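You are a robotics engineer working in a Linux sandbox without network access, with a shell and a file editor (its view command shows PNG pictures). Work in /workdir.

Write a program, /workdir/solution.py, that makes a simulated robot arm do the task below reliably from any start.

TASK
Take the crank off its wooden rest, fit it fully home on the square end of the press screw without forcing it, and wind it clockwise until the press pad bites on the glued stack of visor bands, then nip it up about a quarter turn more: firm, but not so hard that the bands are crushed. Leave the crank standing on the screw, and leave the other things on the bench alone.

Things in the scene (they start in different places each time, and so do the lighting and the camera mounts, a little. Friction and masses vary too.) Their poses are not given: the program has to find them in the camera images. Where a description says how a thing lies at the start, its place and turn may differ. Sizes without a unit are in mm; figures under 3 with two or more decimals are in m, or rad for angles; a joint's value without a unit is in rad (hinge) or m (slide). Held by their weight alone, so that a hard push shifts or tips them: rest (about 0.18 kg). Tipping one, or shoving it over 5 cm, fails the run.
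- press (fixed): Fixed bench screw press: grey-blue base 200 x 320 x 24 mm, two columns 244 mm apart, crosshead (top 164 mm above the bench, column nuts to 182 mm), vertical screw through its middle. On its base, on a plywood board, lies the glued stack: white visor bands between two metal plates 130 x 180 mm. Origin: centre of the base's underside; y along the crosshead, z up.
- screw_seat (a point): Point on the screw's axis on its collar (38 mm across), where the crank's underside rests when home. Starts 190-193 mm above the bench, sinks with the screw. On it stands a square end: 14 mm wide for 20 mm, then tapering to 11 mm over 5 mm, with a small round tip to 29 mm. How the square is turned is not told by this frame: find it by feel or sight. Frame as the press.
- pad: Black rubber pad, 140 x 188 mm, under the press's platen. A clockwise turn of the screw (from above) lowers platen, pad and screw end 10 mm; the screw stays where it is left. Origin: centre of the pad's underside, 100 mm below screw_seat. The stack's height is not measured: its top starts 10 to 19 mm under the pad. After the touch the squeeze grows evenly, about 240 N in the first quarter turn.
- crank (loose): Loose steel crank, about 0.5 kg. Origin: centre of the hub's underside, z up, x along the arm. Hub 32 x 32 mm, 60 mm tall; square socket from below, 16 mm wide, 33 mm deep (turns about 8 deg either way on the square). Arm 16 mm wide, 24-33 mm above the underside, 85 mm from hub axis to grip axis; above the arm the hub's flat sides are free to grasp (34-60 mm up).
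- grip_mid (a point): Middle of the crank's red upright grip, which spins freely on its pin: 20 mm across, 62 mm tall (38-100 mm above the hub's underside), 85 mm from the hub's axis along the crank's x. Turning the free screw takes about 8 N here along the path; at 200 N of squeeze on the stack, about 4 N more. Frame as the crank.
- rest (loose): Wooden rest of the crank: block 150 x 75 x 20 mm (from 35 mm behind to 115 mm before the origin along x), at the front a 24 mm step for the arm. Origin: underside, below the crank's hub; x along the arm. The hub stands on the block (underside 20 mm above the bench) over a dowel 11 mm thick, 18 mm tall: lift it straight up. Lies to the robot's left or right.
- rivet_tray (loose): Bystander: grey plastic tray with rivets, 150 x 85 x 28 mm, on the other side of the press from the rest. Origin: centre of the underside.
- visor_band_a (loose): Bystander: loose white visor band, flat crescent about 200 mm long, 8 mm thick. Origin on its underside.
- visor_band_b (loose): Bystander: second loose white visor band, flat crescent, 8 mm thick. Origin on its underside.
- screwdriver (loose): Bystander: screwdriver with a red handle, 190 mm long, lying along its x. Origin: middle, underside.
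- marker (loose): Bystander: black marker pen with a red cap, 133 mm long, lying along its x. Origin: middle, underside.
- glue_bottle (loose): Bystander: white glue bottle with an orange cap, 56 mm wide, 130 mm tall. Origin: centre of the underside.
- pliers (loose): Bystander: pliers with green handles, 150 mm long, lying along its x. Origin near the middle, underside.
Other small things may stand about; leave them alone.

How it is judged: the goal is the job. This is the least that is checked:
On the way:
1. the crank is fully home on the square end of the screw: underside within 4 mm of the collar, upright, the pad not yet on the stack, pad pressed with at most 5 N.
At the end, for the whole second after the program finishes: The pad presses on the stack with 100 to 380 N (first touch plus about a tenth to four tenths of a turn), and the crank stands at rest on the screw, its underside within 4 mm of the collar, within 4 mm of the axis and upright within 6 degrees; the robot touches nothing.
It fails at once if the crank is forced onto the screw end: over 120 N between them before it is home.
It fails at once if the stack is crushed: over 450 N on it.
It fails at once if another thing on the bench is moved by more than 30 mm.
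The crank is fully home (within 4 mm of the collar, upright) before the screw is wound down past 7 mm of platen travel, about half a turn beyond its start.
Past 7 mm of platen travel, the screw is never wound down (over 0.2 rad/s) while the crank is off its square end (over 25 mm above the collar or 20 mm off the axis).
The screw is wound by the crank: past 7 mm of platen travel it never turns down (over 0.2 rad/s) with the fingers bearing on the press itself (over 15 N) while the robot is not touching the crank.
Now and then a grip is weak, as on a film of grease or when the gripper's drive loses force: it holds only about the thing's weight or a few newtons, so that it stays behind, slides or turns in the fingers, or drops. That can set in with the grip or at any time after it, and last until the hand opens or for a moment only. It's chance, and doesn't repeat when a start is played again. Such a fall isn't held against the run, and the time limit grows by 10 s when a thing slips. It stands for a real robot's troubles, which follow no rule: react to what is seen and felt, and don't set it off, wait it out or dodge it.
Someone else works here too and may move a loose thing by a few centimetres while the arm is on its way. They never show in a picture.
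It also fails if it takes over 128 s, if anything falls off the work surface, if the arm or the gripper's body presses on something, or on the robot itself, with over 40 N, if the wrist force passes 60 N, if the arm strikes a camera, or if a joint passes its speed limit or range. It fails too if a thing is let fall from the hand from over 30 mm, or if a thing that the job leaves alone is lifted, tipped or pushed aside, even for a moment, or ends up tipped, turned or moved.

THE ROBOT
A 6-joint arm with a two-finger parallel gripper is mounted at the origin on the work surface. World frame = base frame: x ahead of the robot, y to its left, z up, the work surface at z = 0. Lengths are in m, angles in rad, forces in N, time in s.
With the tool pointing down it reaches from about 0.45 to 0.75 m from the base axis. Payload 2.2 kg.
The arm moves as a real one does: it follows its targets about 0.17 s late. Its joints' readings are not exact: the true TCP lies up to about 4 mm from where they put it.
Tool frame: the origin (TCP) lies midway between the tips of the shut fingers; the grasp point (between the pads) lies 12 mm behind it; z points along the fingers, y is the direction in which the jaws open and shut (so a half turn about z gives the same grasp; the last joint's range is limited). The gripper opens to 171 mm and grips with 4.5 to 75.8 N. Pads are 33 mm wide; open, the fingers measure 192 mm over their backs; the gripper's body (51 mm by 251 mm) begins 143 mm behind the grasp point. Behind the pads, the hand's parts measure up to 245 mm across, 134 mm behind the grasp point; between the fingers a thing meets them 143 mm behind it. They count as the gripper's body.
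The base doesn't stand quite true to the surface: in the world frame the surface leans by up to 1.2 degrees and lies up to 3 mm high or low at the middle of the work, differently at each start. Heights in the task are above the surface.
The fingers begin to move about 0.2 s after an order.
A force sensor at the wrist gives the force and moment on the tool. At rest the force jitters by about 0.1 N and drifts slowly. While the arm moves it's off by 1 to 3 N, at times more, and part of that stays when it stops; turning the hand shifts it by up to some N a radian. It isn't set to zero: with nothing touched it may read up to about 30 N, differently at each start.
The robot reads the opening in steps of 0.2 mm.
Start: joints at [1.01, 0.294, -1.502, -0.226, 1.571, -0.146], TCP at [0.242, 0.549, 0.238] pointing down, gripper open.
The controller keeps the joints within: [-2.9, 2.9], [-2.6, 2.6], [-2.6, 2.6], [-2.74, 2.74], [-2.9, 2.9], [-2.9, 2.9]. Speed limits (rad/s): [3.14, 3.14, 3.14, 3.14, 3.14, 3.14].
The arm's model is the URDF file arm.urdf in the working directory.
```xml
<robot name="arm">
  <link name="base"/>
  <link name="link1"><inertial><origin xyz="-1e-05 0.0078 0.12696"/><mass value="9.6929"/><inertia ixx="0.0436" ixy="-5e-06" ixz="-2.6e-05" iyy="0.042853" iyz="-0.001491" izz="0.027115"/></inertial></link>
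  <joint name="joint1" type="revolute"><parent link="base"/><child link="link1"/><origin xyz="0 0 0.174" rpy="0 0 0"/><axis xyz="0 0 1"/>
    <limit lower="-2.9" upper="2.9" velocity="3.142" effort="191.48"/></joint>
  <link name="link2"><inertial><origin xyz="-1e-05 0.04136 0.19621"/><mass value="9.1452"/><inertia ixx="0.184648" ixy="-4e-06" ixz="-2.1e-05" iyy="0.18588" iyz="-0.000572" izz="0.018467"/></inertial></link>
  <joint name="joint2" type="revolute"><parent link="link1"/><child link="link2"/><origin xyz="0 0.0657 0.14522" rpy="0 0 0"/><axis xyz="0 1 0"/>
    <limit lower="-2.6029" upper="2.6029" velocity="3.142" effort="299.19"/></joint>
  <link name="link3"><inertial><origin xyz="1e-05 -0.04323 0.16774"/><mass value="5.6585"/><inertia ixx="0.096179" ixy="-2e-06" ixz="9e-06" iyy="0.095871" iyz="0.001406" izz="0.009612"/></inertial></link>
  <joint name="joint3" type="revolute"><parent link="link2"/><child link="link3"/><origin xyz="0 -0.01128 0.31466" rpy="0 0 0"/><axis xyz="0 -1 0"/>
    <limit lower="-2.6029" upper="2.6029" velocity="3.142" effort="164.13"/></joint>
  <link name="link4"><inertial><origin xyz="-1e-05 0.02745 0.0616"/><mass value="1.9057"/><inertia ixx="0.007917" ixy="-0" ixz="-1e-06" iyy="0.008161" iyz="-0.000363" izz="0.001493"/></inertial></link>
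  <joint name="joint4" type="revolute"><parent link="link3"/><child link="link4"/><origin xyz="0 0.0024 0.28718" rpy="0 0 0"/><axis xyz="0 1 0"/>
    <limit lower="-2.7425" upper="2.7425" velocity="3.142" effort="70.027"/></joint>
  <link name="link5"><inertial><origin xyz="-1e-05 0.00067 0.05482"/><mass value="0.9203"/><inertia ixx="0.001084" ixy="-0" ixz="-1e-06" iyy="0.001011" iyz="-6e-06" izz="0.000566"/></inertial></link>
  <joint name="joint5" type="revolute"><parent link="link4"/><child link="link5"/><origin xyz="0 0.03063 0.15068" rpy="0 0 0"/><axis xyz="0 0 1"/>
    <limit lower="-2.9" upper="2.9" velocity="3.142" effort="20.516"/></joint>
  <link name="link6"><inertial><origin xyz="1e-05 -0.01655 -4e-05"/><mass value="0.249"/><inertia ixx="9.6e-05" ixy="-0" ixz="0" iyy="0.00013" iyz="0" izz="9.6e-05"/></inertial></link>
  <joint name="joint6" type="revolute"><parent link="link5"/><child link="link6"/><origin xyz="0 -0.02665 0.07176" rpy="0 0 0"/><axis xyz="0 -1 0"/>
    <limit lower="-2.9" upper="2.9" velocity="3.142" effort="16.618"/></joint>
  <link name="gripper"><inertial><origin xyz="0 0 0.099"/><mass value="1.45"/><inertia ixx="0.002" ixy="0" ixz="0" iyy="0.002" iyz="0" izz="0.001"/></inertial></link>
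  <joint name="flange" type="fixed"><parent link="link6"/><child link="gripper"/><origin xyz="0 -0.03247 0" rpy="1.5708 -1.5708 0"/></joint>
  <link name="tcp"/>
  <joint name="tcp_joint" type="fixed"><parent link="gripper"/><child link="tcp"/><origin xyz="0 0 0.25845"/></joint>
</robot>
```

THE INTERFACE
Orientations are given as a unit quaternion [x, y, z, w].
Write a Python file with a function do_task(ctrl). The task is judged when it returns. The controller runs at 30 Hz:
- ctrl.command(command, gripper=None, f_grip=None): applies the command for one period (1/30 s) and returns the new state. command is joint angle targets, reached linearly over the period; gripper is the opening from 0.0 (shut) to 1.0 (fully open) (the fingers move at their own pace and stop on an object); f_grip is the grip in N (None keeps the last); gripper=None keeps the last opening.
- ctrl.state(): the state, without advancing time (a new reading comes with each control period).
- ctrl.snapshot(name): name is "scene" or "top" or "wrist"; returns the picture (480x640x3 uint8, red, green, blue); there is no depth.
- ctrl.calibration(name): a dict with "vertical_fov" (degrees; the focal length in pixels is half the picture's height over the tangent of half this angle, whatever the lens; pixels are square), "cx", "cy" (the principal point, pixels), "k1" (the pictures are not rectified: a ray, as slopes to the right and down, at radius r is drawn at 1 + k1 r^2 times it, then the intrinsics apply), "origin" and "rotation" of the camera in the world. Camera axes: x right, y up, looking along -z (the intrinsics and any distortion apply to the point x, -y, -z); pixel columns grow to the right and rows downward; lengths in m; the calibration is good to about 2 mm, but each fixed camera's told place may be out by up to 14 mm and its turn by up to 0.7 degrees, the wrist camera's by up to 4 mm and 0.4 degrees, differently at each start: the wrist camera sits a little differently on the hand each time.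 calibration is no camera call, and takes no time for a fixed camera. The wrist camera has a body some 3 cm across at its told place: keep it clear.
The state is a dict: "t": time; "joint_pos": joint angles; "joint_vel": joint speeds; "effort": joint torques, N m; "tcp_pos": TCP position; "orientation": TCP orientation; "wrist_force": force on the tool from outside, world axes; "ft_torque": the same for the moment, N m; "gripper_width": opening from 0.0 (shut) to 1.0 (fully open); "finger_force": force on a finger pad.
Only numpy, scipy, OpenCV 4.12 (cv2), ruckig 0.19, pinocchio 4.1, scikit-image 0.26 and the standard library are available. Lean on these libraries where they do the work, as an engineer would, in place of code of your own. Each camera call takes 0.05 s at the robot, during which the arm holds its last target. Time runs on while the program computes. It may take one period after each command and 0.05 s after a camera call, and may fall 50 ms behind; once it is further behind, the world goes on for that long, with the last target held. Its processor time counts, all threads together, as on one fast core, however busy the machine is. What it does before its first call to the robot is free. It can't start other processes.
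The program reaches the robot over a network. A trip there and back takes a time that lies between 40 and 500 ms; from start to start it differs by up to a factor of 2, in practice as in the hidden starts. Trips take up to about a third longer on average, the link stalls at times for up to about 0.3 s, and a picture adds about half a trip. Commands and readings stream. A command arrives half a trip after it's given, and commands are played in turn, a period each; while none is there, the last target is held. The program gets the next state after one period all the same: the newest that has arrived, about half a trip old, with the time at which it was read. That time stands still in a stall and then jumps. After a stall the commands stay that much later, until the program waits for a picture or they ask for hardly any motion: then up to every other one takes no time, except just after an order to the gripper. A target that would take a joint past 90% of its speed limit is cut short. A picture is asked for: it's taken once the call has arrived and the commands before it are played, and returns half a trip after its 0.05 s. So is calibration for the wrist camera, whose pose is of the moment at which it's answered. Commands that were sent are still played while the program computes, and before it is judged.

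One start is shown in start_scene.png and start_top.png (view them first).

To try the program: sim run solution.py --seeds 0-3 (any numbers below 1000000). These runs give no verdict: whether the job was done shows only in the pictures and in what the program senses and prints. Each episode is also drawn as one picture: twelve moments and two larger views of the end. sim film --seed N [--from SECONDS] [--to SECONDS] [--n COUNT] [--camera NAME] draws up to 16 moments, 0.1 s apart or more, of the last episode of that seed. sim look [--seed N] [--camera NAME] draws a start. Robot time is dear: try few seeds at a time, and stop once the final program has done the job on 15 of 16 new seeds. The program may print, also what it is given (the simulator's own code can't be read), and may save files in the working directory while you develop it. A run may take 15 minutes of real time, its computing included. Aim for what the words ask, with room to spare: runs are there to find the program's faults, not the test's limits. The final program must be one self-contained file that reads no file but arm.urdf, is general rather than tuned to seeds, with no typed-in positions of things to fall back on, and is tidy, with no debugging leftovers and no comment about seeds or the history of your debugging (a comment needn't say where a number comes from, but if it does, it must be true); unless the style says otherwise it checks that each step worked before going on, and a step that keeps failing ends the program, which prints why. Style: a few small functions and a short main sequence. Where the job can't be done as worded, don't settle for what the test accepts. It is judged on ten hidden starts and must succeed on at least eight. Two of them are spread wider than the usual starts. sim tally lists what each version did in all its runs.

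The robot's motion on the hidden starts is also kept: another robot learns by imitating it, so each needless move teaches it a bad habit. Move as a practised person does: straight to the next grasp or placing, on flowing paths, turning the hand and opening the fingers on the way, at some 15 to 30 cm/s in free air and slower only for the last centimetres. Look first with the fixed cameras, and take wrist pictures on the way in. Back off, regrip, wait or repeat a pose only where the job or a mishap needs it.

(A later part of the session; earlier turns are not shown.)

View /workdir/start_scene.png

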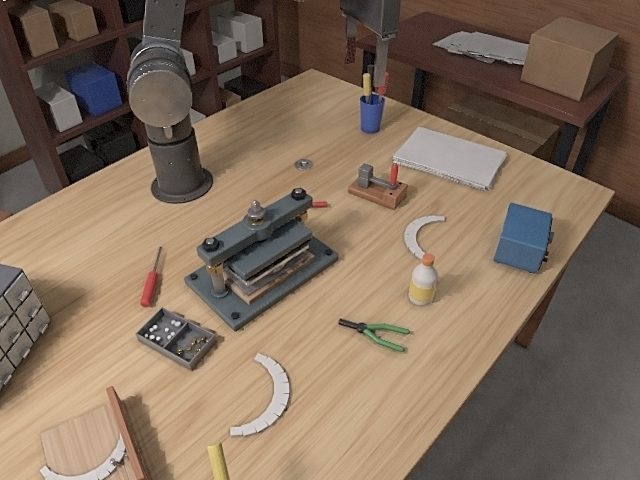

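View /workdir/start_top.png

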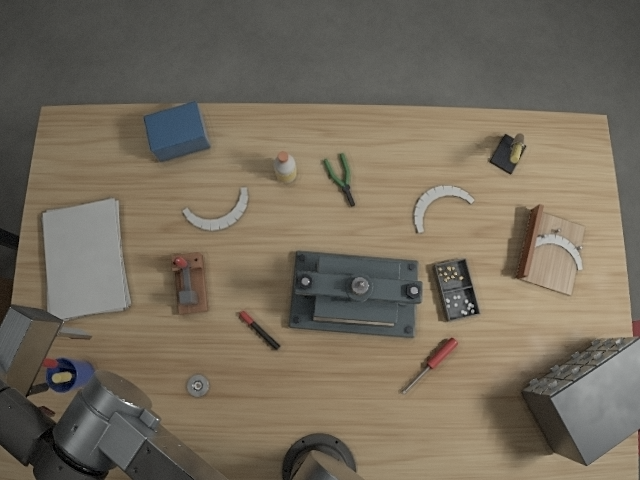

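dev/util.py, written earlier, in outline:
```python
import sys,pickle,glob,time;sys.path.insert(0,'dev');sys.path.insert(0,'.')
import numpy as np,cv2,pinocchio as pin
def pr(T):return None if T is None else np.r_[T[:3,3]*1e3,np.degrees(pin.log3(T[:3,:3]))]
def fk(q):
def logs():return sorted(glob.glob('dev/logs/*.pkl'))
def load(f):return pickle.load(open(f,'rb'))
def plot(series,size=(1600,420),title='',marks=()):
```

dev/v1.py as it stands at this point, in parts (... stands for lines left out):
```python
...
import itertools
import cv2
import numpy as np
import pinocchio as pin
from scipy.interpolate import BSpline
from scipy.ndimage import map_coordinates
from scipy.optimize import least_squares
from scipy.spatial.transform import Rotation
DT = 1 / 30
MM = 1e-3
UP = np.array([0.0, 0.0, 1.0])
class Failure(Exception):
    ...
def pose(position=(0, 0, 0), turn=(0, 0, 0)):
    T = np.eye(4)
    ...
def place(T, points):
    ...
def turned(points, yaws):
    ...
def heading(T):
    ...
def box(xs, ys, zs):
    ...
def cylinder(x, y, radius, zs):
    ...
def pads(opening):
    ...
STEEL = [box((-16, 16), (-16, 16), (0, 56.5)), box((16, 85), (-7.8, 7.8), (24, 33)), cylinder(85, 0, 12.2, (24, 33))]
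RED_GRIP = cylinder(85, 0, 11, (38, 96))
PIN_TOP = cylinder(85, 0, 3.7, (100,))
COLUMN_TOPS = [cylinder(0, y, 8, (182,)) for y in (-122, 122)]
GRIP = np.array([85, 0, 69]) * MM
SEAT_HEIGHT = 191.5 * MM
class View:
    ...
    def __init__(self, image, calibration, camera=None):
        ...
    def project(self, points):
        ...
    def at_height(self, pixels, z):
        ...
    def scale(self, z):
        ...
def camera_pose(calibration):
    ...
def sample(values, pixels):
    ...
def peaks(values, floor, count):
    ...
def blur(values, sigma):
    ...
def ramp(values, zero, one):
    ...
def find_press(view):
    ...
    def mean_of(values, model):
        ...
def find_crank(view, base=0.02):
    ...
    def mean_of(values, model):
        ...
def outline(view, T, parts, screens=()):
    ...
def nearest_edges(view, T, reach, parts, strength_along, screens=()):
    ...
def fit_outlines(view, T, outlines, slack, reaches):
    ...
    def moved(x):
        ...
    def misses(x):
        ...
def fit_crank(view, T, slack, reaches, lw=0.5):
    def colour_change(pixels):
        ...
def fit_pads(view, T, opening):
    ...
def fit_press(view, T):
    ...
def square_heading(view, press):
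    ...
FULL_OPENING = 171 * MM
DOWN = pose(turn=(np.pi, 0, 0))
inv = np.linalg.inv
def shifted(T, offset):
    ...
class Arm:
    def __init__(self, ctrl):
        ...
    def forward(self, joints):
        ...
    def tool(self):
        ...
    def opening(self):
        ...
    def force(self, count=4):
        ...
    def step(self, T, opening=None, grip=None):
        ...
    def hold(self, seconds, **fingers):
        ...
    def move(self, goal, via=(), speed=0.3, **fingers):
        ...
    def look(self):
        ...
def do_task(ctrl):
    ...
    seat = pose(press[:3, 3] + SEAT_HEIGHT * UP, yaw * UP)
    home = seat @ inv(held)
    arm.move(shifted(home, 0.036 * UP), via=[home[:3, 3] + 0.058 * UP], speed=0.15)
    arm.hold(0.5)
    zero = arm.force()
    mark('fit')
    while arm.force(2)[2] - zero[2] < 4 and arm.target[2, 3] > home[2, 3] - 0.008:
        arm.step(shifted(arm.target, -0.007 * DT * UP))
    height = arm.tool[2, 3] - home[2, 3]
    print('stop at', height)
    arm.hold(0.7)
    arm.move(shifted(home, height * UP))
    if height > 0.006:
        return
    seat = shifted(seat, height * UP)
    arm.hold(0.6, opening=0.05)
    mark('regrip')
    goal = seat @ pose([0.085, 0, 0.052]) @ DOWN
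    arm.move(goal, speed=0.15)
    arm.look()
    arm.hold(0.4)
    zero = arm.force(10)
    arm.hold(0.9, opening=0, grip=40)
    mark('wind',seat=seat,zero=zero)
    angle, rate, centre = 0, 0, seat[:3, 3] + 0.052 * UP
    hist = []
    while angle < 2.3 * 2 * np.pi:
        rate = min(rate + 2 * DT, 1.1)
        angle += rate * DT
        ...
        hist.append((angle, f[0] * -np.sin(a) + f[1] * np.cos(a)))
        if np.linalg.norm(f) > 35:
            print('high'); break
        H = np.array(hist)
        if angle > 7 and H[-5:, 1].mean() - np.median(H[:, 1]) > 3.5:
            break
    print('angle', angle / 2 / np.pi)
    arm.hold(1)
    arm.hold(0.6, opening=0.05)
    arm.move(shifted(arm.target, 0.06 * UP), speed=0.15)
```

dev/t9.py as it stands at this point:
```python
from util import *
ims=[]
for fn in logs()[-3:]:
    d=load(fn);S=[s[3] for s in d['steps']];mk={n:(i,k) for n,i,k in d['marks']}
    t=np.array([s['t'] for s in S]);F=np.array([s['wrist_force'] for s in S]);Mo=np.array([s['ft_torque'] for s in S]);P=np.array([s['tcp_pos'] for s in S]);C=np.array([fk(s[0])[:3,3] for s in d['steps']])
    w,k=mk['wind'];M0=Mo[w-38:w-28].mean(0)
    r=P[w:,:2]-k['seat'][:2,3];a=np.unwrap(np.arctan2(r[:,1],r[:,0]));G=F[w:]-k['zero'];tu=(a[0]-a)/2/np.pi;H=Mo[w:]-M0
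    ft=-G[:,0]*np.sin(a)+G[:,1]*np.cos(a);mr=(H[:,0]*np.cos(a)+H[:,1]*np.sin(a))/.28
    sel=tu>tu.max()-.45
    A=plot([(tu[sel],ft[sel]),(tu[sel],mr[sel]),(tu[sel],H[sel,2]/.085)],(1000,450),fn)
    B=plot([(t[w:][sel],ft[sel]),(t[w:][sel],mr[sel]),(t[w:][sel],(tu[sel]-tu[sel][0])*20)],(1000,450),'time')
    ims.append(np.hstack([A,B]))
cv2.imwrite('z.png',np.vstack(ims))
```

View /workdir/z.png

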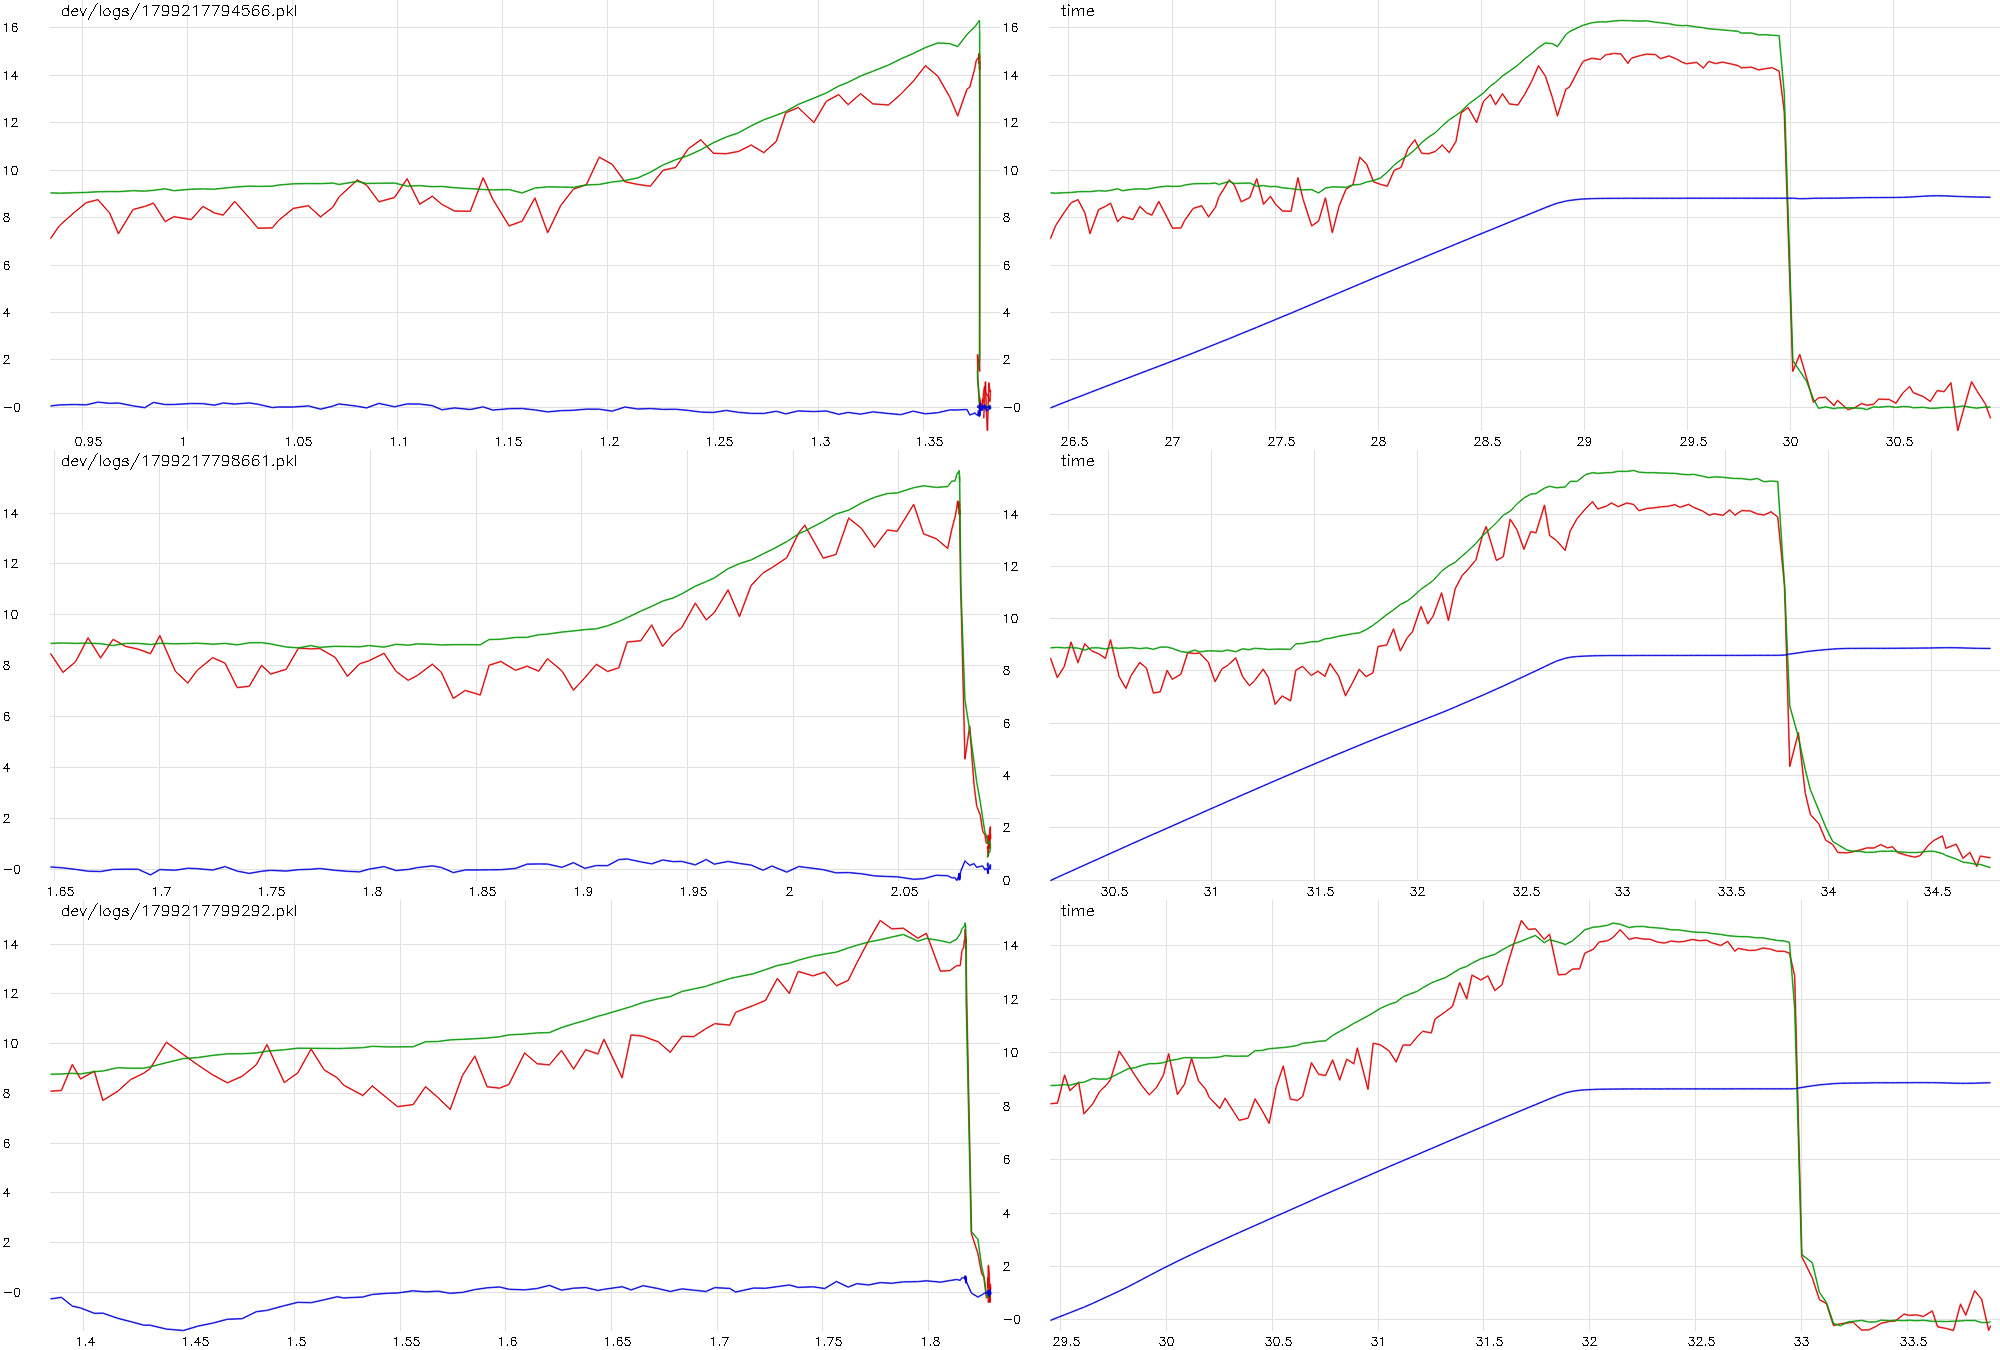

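```bash
cd /workdir; python - <<'E'
s=open('dev/v1.py').read()
s=s.replace("-0.007 * DT","-0.005 * DT")
s=s.replace("""    arm.hold(1)
""","""    arm.hold(1)
    a0=angle
    while angle>a0-2.6:
        angle-=0.6*DT
        T = goal.copy()
        T[:3, 3] = centre + [0.085 * np.cos(yaw - angle), 0.085 * np.sin(yaw - angle), -0.01 * angle / 2 / np.pi]
        arm.step(T)
    while angle<a0-.1:
        angle+=0.4*DT
        T = goal.copy()
        T[:3, 3] = centre + [0.085 * np.cos(yaw - angle), 0.085 * np.sin(yaw - angle), -0.01 * angle / 2 / np.pi]
        arm.step(T)
    arm.hold(.7)
""").replace("""    zero = arm.force(10)
    arm.hold(0.9, opening=0, grip=40)""","""    zero = arm.force(10)
    arm.hold(0.9, opening=0, grip=25)""")
open('dev/try2.py','w').write(s+open('dev/hook.py').read())
E
sim run dev/try2.py --seeds 6-7; sed -i 's/logs()\[-3:\]/logs()[-2:]/; s/tu.max()-.45/tu.max()-.6/' dev/t9.py; python dev/t9.py
```

View /workdir/z.png

```text
seed 6: ran (41.18 s, 0.06 s of it while the program computed)
  peaks (forces smoothed over 0.04 s; joint_speed as a share of its limit): {'wrist_N': 48.38, 'joint_speed': 0.37}
  printed:
    top [522.91 -24.04  -0.     0.    -0.    -2.62] [397.39 406.96  20.     0.    -0.   -39.  ]
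    pads [-0.89  1.52 -3.02  0.04  0.01 -0.02] 0.9555555555555556
    crank [398.74 407.76  23.04  -0.54   0.72 -35.19] 0.9793103448275862
    held [ -0.03   0.4   34.52 179.94   0.01   0.03] 0.031835806790339524 39.880932569503784
    press [524.83 -22.48   0.61  -0.     0.    -3.07] 1.0 85.5
    held2 [-0.07 -0.5   2.01 -0.42  0.74  0.71] 0.9388888888888889
    stop at -9.501447971141386e-05
    high
    angle 0.5324617040552183
    dev/logs/1799217942991.pkl
seed 7: ran (49.57 s, 0.06 s of it while the program computed)
  peaks (forces smoothed over 0.04 s; joint_speed as a share of its limit): {'wrist_N': 22.43, 'joint_speed': 0.32}
  printed:
    top [599.42  45.02  -0.     0.    -0.    -6.4 ] [ 558.32 -348.98   20.      0.      0.     57.  ]
    pads [-1.06 -0.55 -0.88 -0.07 -0.02 -0.05] 0.9606741573033708
    crank [ 554.57 -347.14   11.75    0.59   -0.67   51.26] 0.9577464788732394
    held [  -0.02   -0.46   34.59 -179.93   -0.01    0.  ] 0.031835806790339524 39.944565296173096
    press [600.53  45.94  -0.13   0.     0.    -6.35] 1.0 57.00000000000001
    held2 [-0.15 -0.35  1.46 -0.43 -0.6  -0.41] 0.8379888268156425
    stop at 0.0009276005281865785
    angle 1.5828843284617378
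    dev/logs/1799217949192.pkl
seed 6 drawn, picture: /workdir/pics/film_14_6.png
seed 7 drawn, picture: /workdir/pics/film_14_7.png
2 run
```

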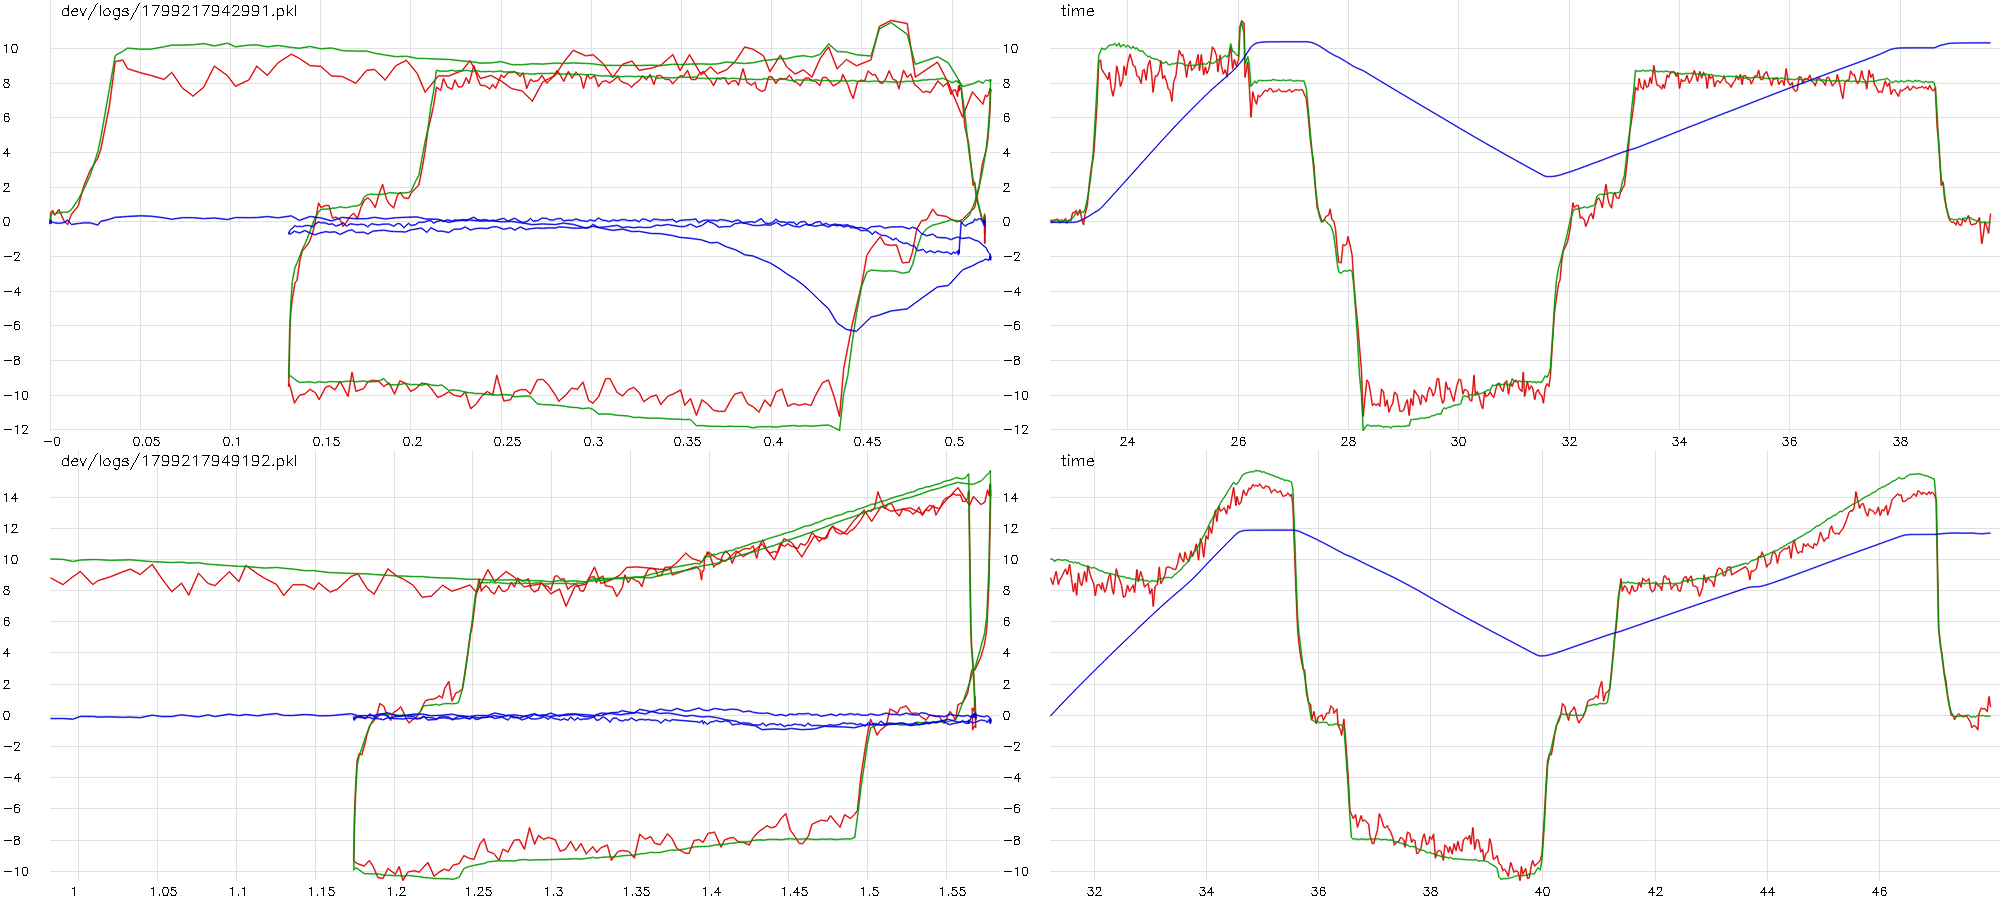

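```bash
cd /workdir; cat > dev/t10.py <<'E'
from util import *
ims=[]
for fn in logs()[-5:]:
    d=load(fn);S=[s[3] for s in d['steps']];mk={n:(i,k) for n,i,k in d['marks']}
    t=np.array([s['t'] for s in S]);F=np.array([s['wrist_force'] for s in S]);Mo=np.array([s['ft_torque'] for s in S]);P=np.array([s['tcp_pos'] for s in S]);C=np.array([fk(s[0])[:3,3] for s in d['steps']])
    w,k=mk['wind'];e=w+200
    r=P[w:e,:2]-k['seat'][:2,3];a=np.unwrap(np.arctan2(r[:,1],r[:,0]));G=F[w:e]-k['zero'];tu=(a[0]-a)/2/np.pi
    A=plot([(tu,-G[:,0]*np.sin(a)+G[:,1]*np.cos(a)),(tu,G[:,0]*np.cos(a)+G[:,1]*np.sin(a)),(tu,G[:,2])],(1000,380),'tan rad z %.2f'%a[0])
    B=plot([(tu,(np.hypot(*r.T)-.085)*1e3),(tu,(P[w:e,2]-C[w,2]+.01*tu)*1e3),(tu,np.array([s['gripper_width'] for s in S[w:e]])*171-20)],(1000,380),'r z w')
    ims.append(np.hstack([A,B]))
cv2.imwrite('z.png',np.vstack(ims))
d=load(logs()[-2]);im=d['shots'][-1][1];cv2.imwrite('z2.png',np.hstack([load(f)['shots'][-1][1][...,::-1] for f in logs()[-3:]]))
E
python dev/t10.py
```

View /workdir/z.png

View /workdir/z2.png

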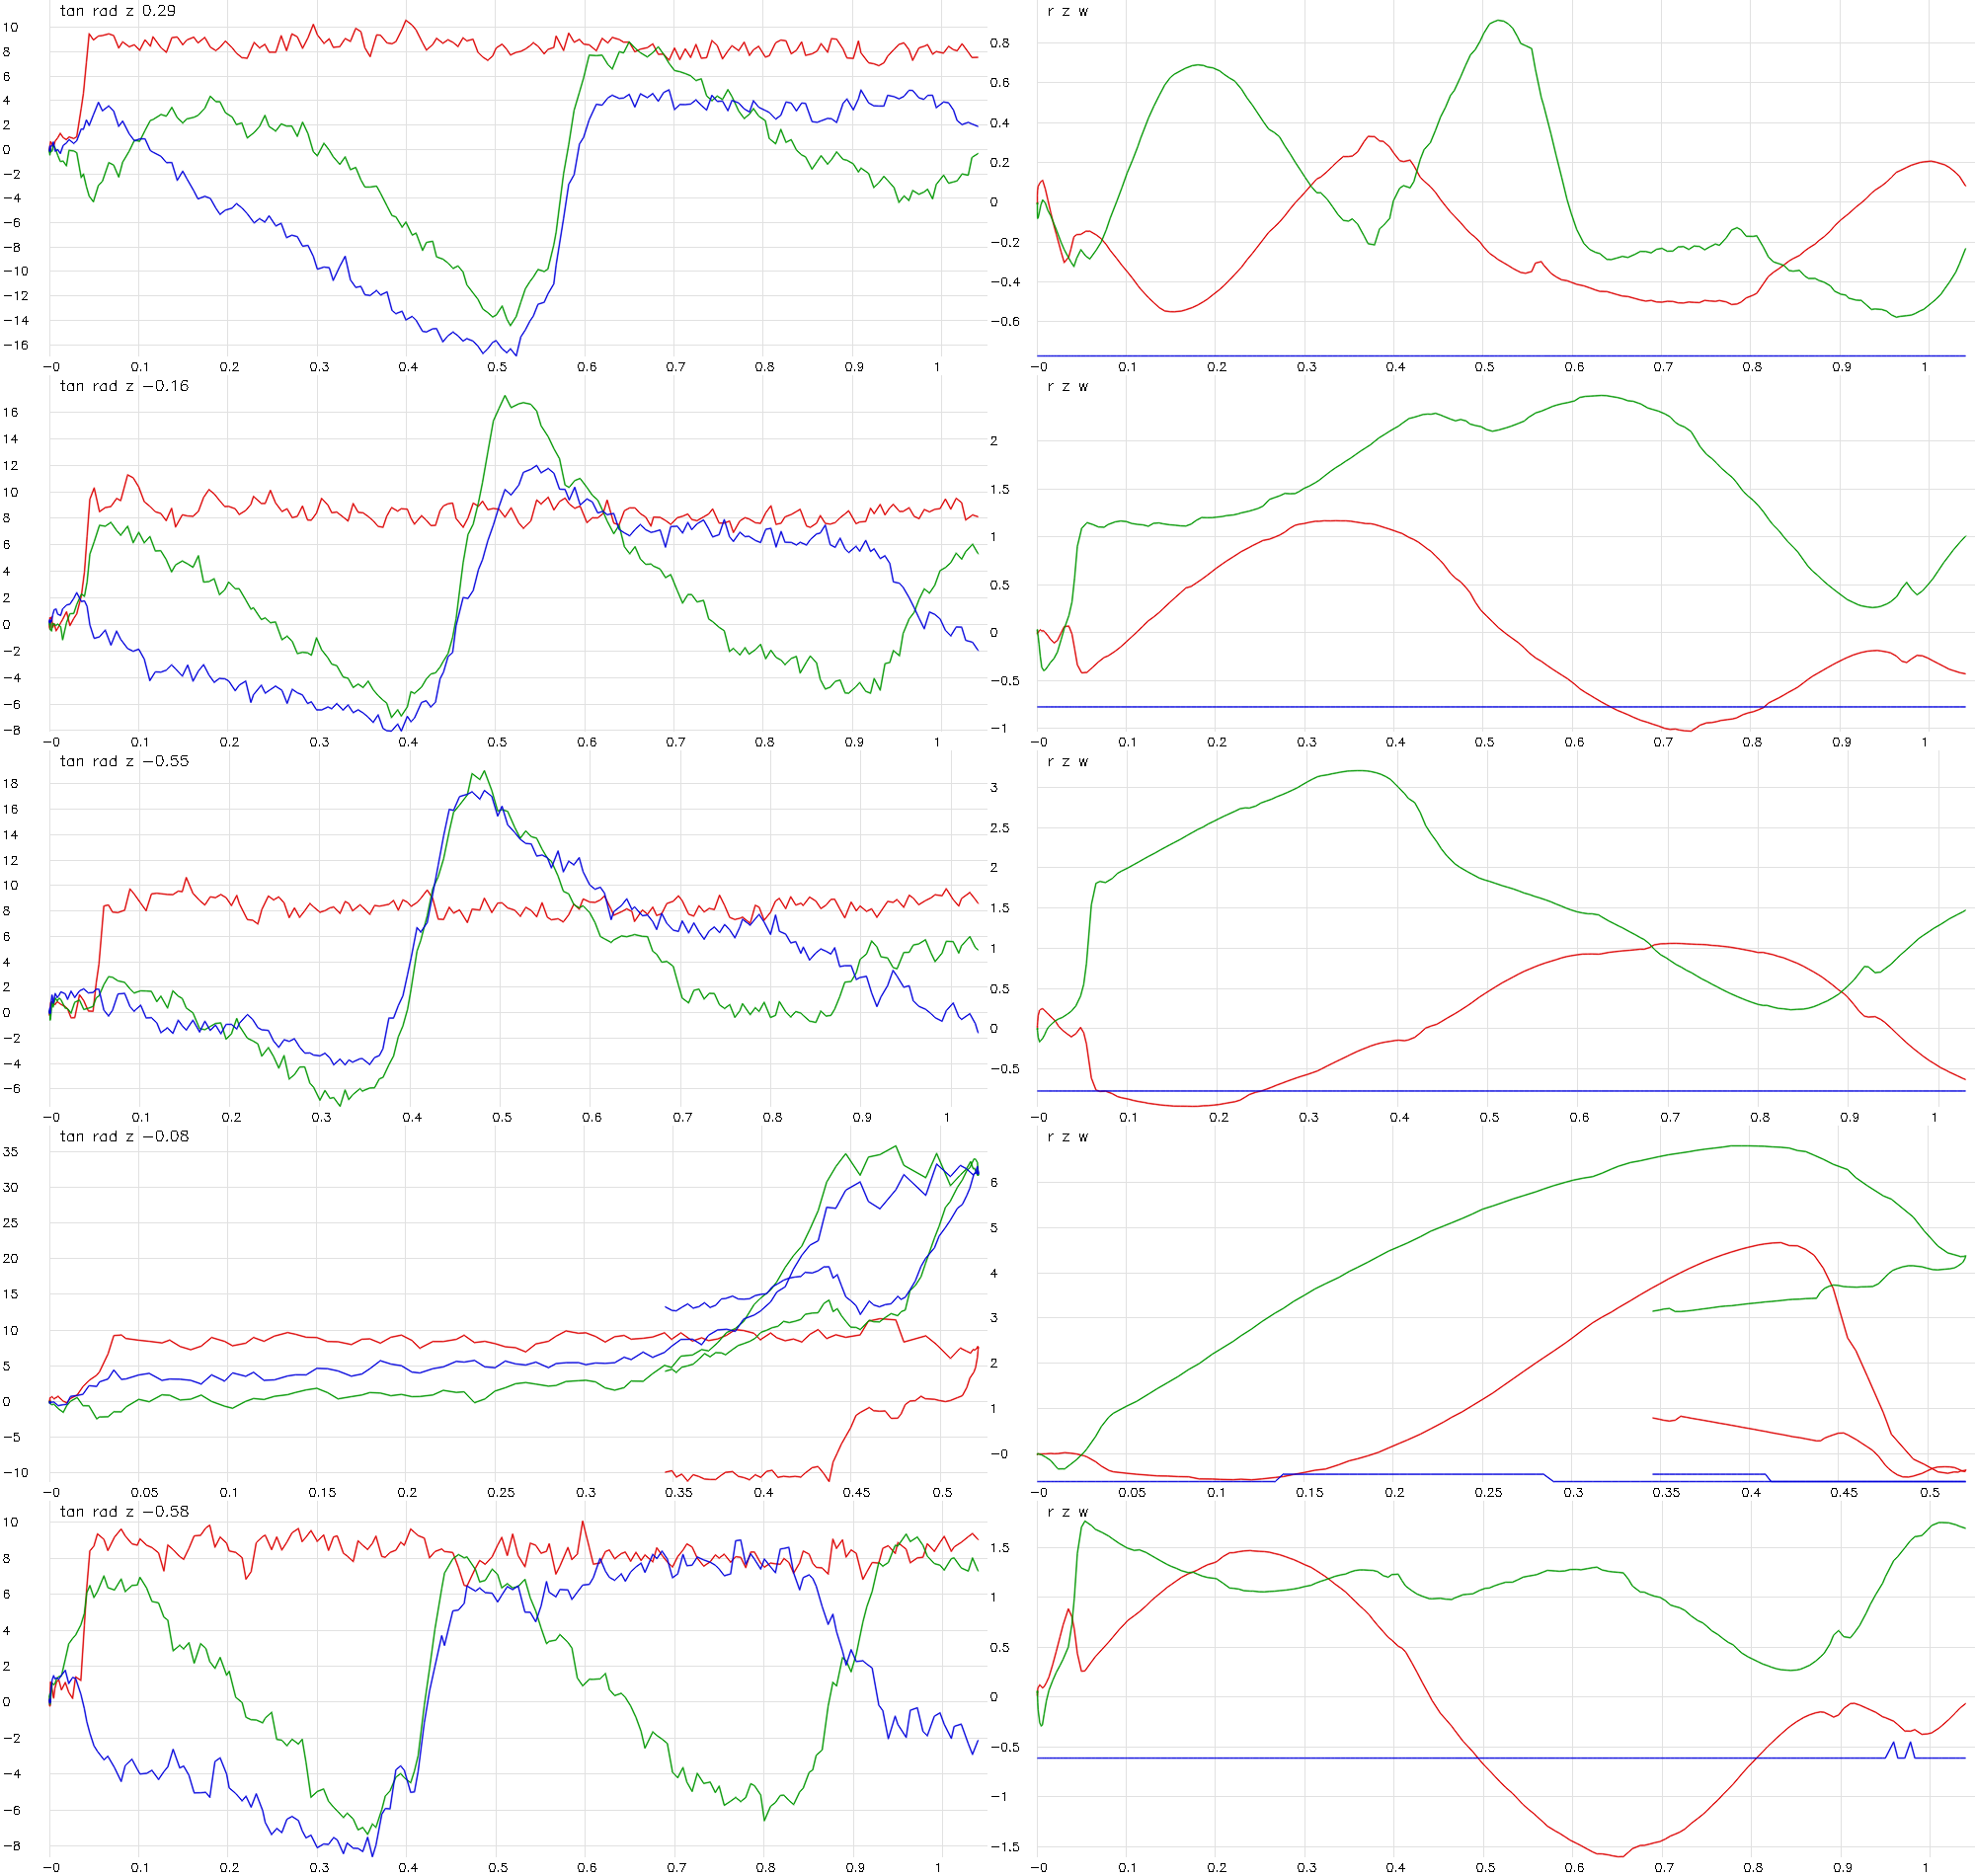

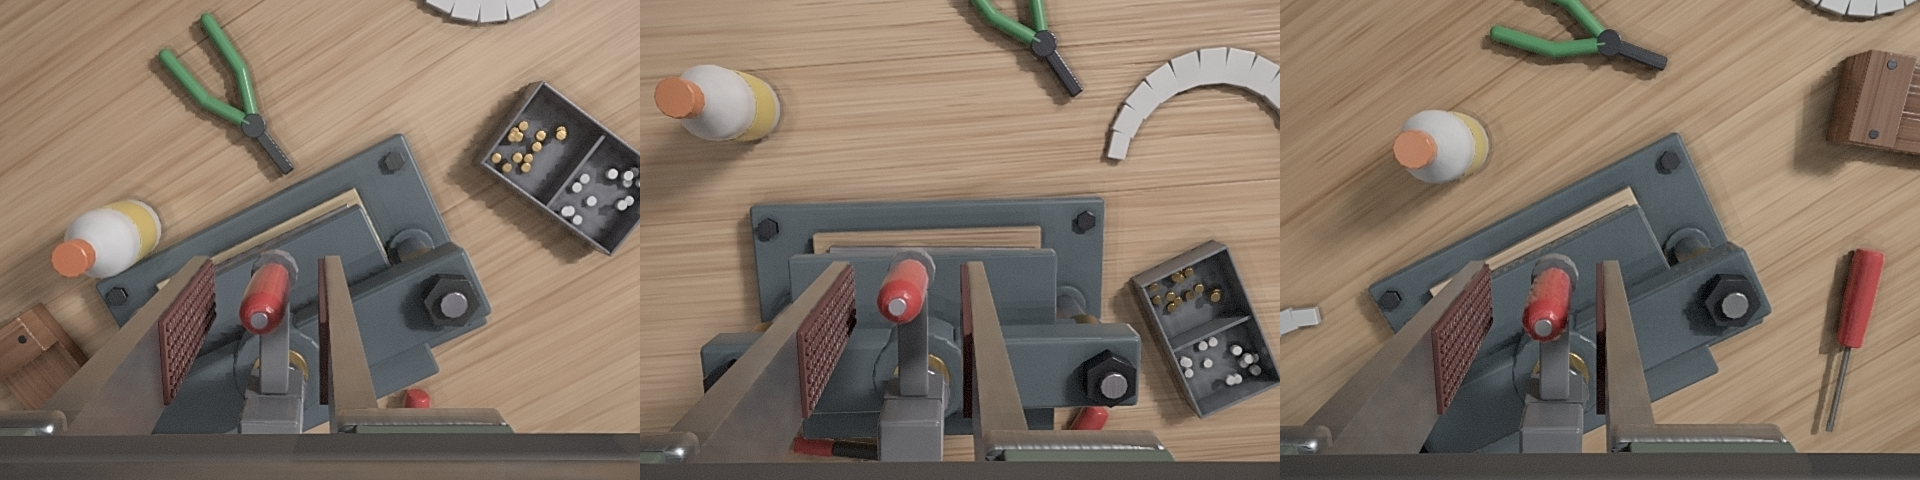

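```bash
cd /workdir; cat > dev/t11.py <<'E'
from util import *
for fn in logs()[-5:]:
    d=load(fn);S=[s[3] for s in d['steps']];mk={n:(i,k) for n,i,k in d['marks']}
    t=np.array([s['t'] for s in S]);F=np.array([s['wrist_force'] for s in S]);Mo=np.array([s['ft_torque'] for s in S]);Q=np.array([s['joint_pos'] for s in S]);QC=np.array([s[0] for s in d['steps']])
    f=mk['fit'][0];e=mk['regrip'][0]-42;w,k=mk['wind']
    def tau(i,F0,M0):
        J=pin.computeFrameJacobian(m,dd,Q[i],m.getFrameId('gripper'),pin.LOCAL_WORLD_ALIGNED);return J.T@np.r_[F[i]-F0,Mo[i]-M0]
    T=tau(e,F[f-3:f].mean(0),Mo[f-3:f].mean(0));print('seat tau',T,'dq mrad',(Q[e]-QC[e])*1e3,'K',T/(Q[e]-QC[e]),'eff',S[e]['effort']-S[f]['effort'])
    i=[i for i in range(w+100,len(S)) if np.allclose(QC[i],QC[i-22],atol=1e-7)][0]
    T=tau(i,k['zero'],Mo[w-38:w-28].mean(0));print('wind tau',T,'dq mrad',(Q[i]-QC[i])*1e3,'K',T/(Q[i]-QC[i]))
    i=w-1;print('grip',F[i]-k['zero'],Mo[i]-Mo[w-38:w-28].mean(0))
E
python dev/t11.py
```

```text
seat tau [  0.5  -12.15   1.37   4.33  -1.17   0.11] dq mrad [ 0.71 -5.38  2.93  4.14 -1.1   0.21] K [ 705.   2255.62  467.85 1044.93 1062.7   497.44] eff [ 2.35 16.13 -3.57 -3.23  0.58 -0.03]
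wind tau [ 1.03  5.58 -0.77 -2.11  0.97  0.02] dq mrad [-1.6   1.29  1.4  -1.84  1.49 -0.88] K [-643.42 4318.41 -546.02 1146.2   649.58  -17.29]
grip [-0.18  0.15  0.03] [0.03 0.01 0.  ]
seat tau [ -0.45 -11.74   4.64   0.56  -0.77  -0.01] dq mrad [ 0.25 -4.08  3.11  0.65 -0.65 -0.02] K [-1810.    2874.09  1490.09   853.19  1181.87   334.77] eff [ 3.71 10.99 -5.92  0.1   0.5  -0.11]
wind tau [ 5.4   0.68  3.38 -3.97  3.48 -0.01] dq mrad [ 2.46 -0.33  1.35 -5.88 13.93 -0.14] K [ 2193.27 -2077.12  2503.04   674.96   250.04    68.43]
grip [-0.09  0.    0.28] [ 0.05 -0.    0.  ]
seat tau [  5.02 -12.65   2.8    3.12   1.47   0.18] dq mrad [ 0.83 -5.27  2.95  3.79 -0.5   0.56] K [ 6071.14  2400.53   950.86   823.18 -2927.64   320.03] eff [-3.52 15.02 -3.99 -2.5  -1.64 -0.23]
wind tau [ 6.06 -4.31 -0.58  2.58  2.42 -0.02] dq mrad [ 3.48 -4.4  -4.05  3.44  9.64 -0.09] K [1744.13  980.66  142.44  749.03  250.51  193.62]
grip [ 0.04 -0.04  0.07] [-0.1   0.01  0.  ]
seat tau [  0.7  -10.     5.51  -0.41  -0.14  -0.07] dq mrad [ 0.15 -3.19  3.14 -0.11 -0.15 -0.19] K [4722.01 3136.8  1754.41 3574.41  932.71  354.2 ] eff [ 0.3   8.85 -6.73  0.89 -0.01  0.09]
wind tau [ -0.6  -10.93   3.36   3.46  -2.67   0.02] dq mrad [ -2.82 -11.19   1.44   5.08 -15.81  -1.15] K [ 212.45  976.25 2336.99  680.26  168.89  -17.77]
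grip [-0.   -0.03 -0.03] [ 0.02 -0.    0.  ]
seat tau [-2.97 -8.43  1.73  2.05 -2.33  0.09] dq mrad [-0.32 -3.59  2.64  1.38 -2.35  0.28] K [9245.09 2348.79  655.95 1482.78  992.34  311.92] eff [ 5.39 12.46 -6.74 -0.82  1.64 -0.14]
wind tau [ 0.2  -4.08 -1.39  3.08 -0.93  0.01] dq mrad [-1.39 -7.13 -4.37  4.38 -3.87 -1.08] K [-147.67  571.8   317.51  701.61  241.07   -5.68]
grip [ 0.32 -0.16 -0.02] [ 0.01 -0.1  -0.  ]
```

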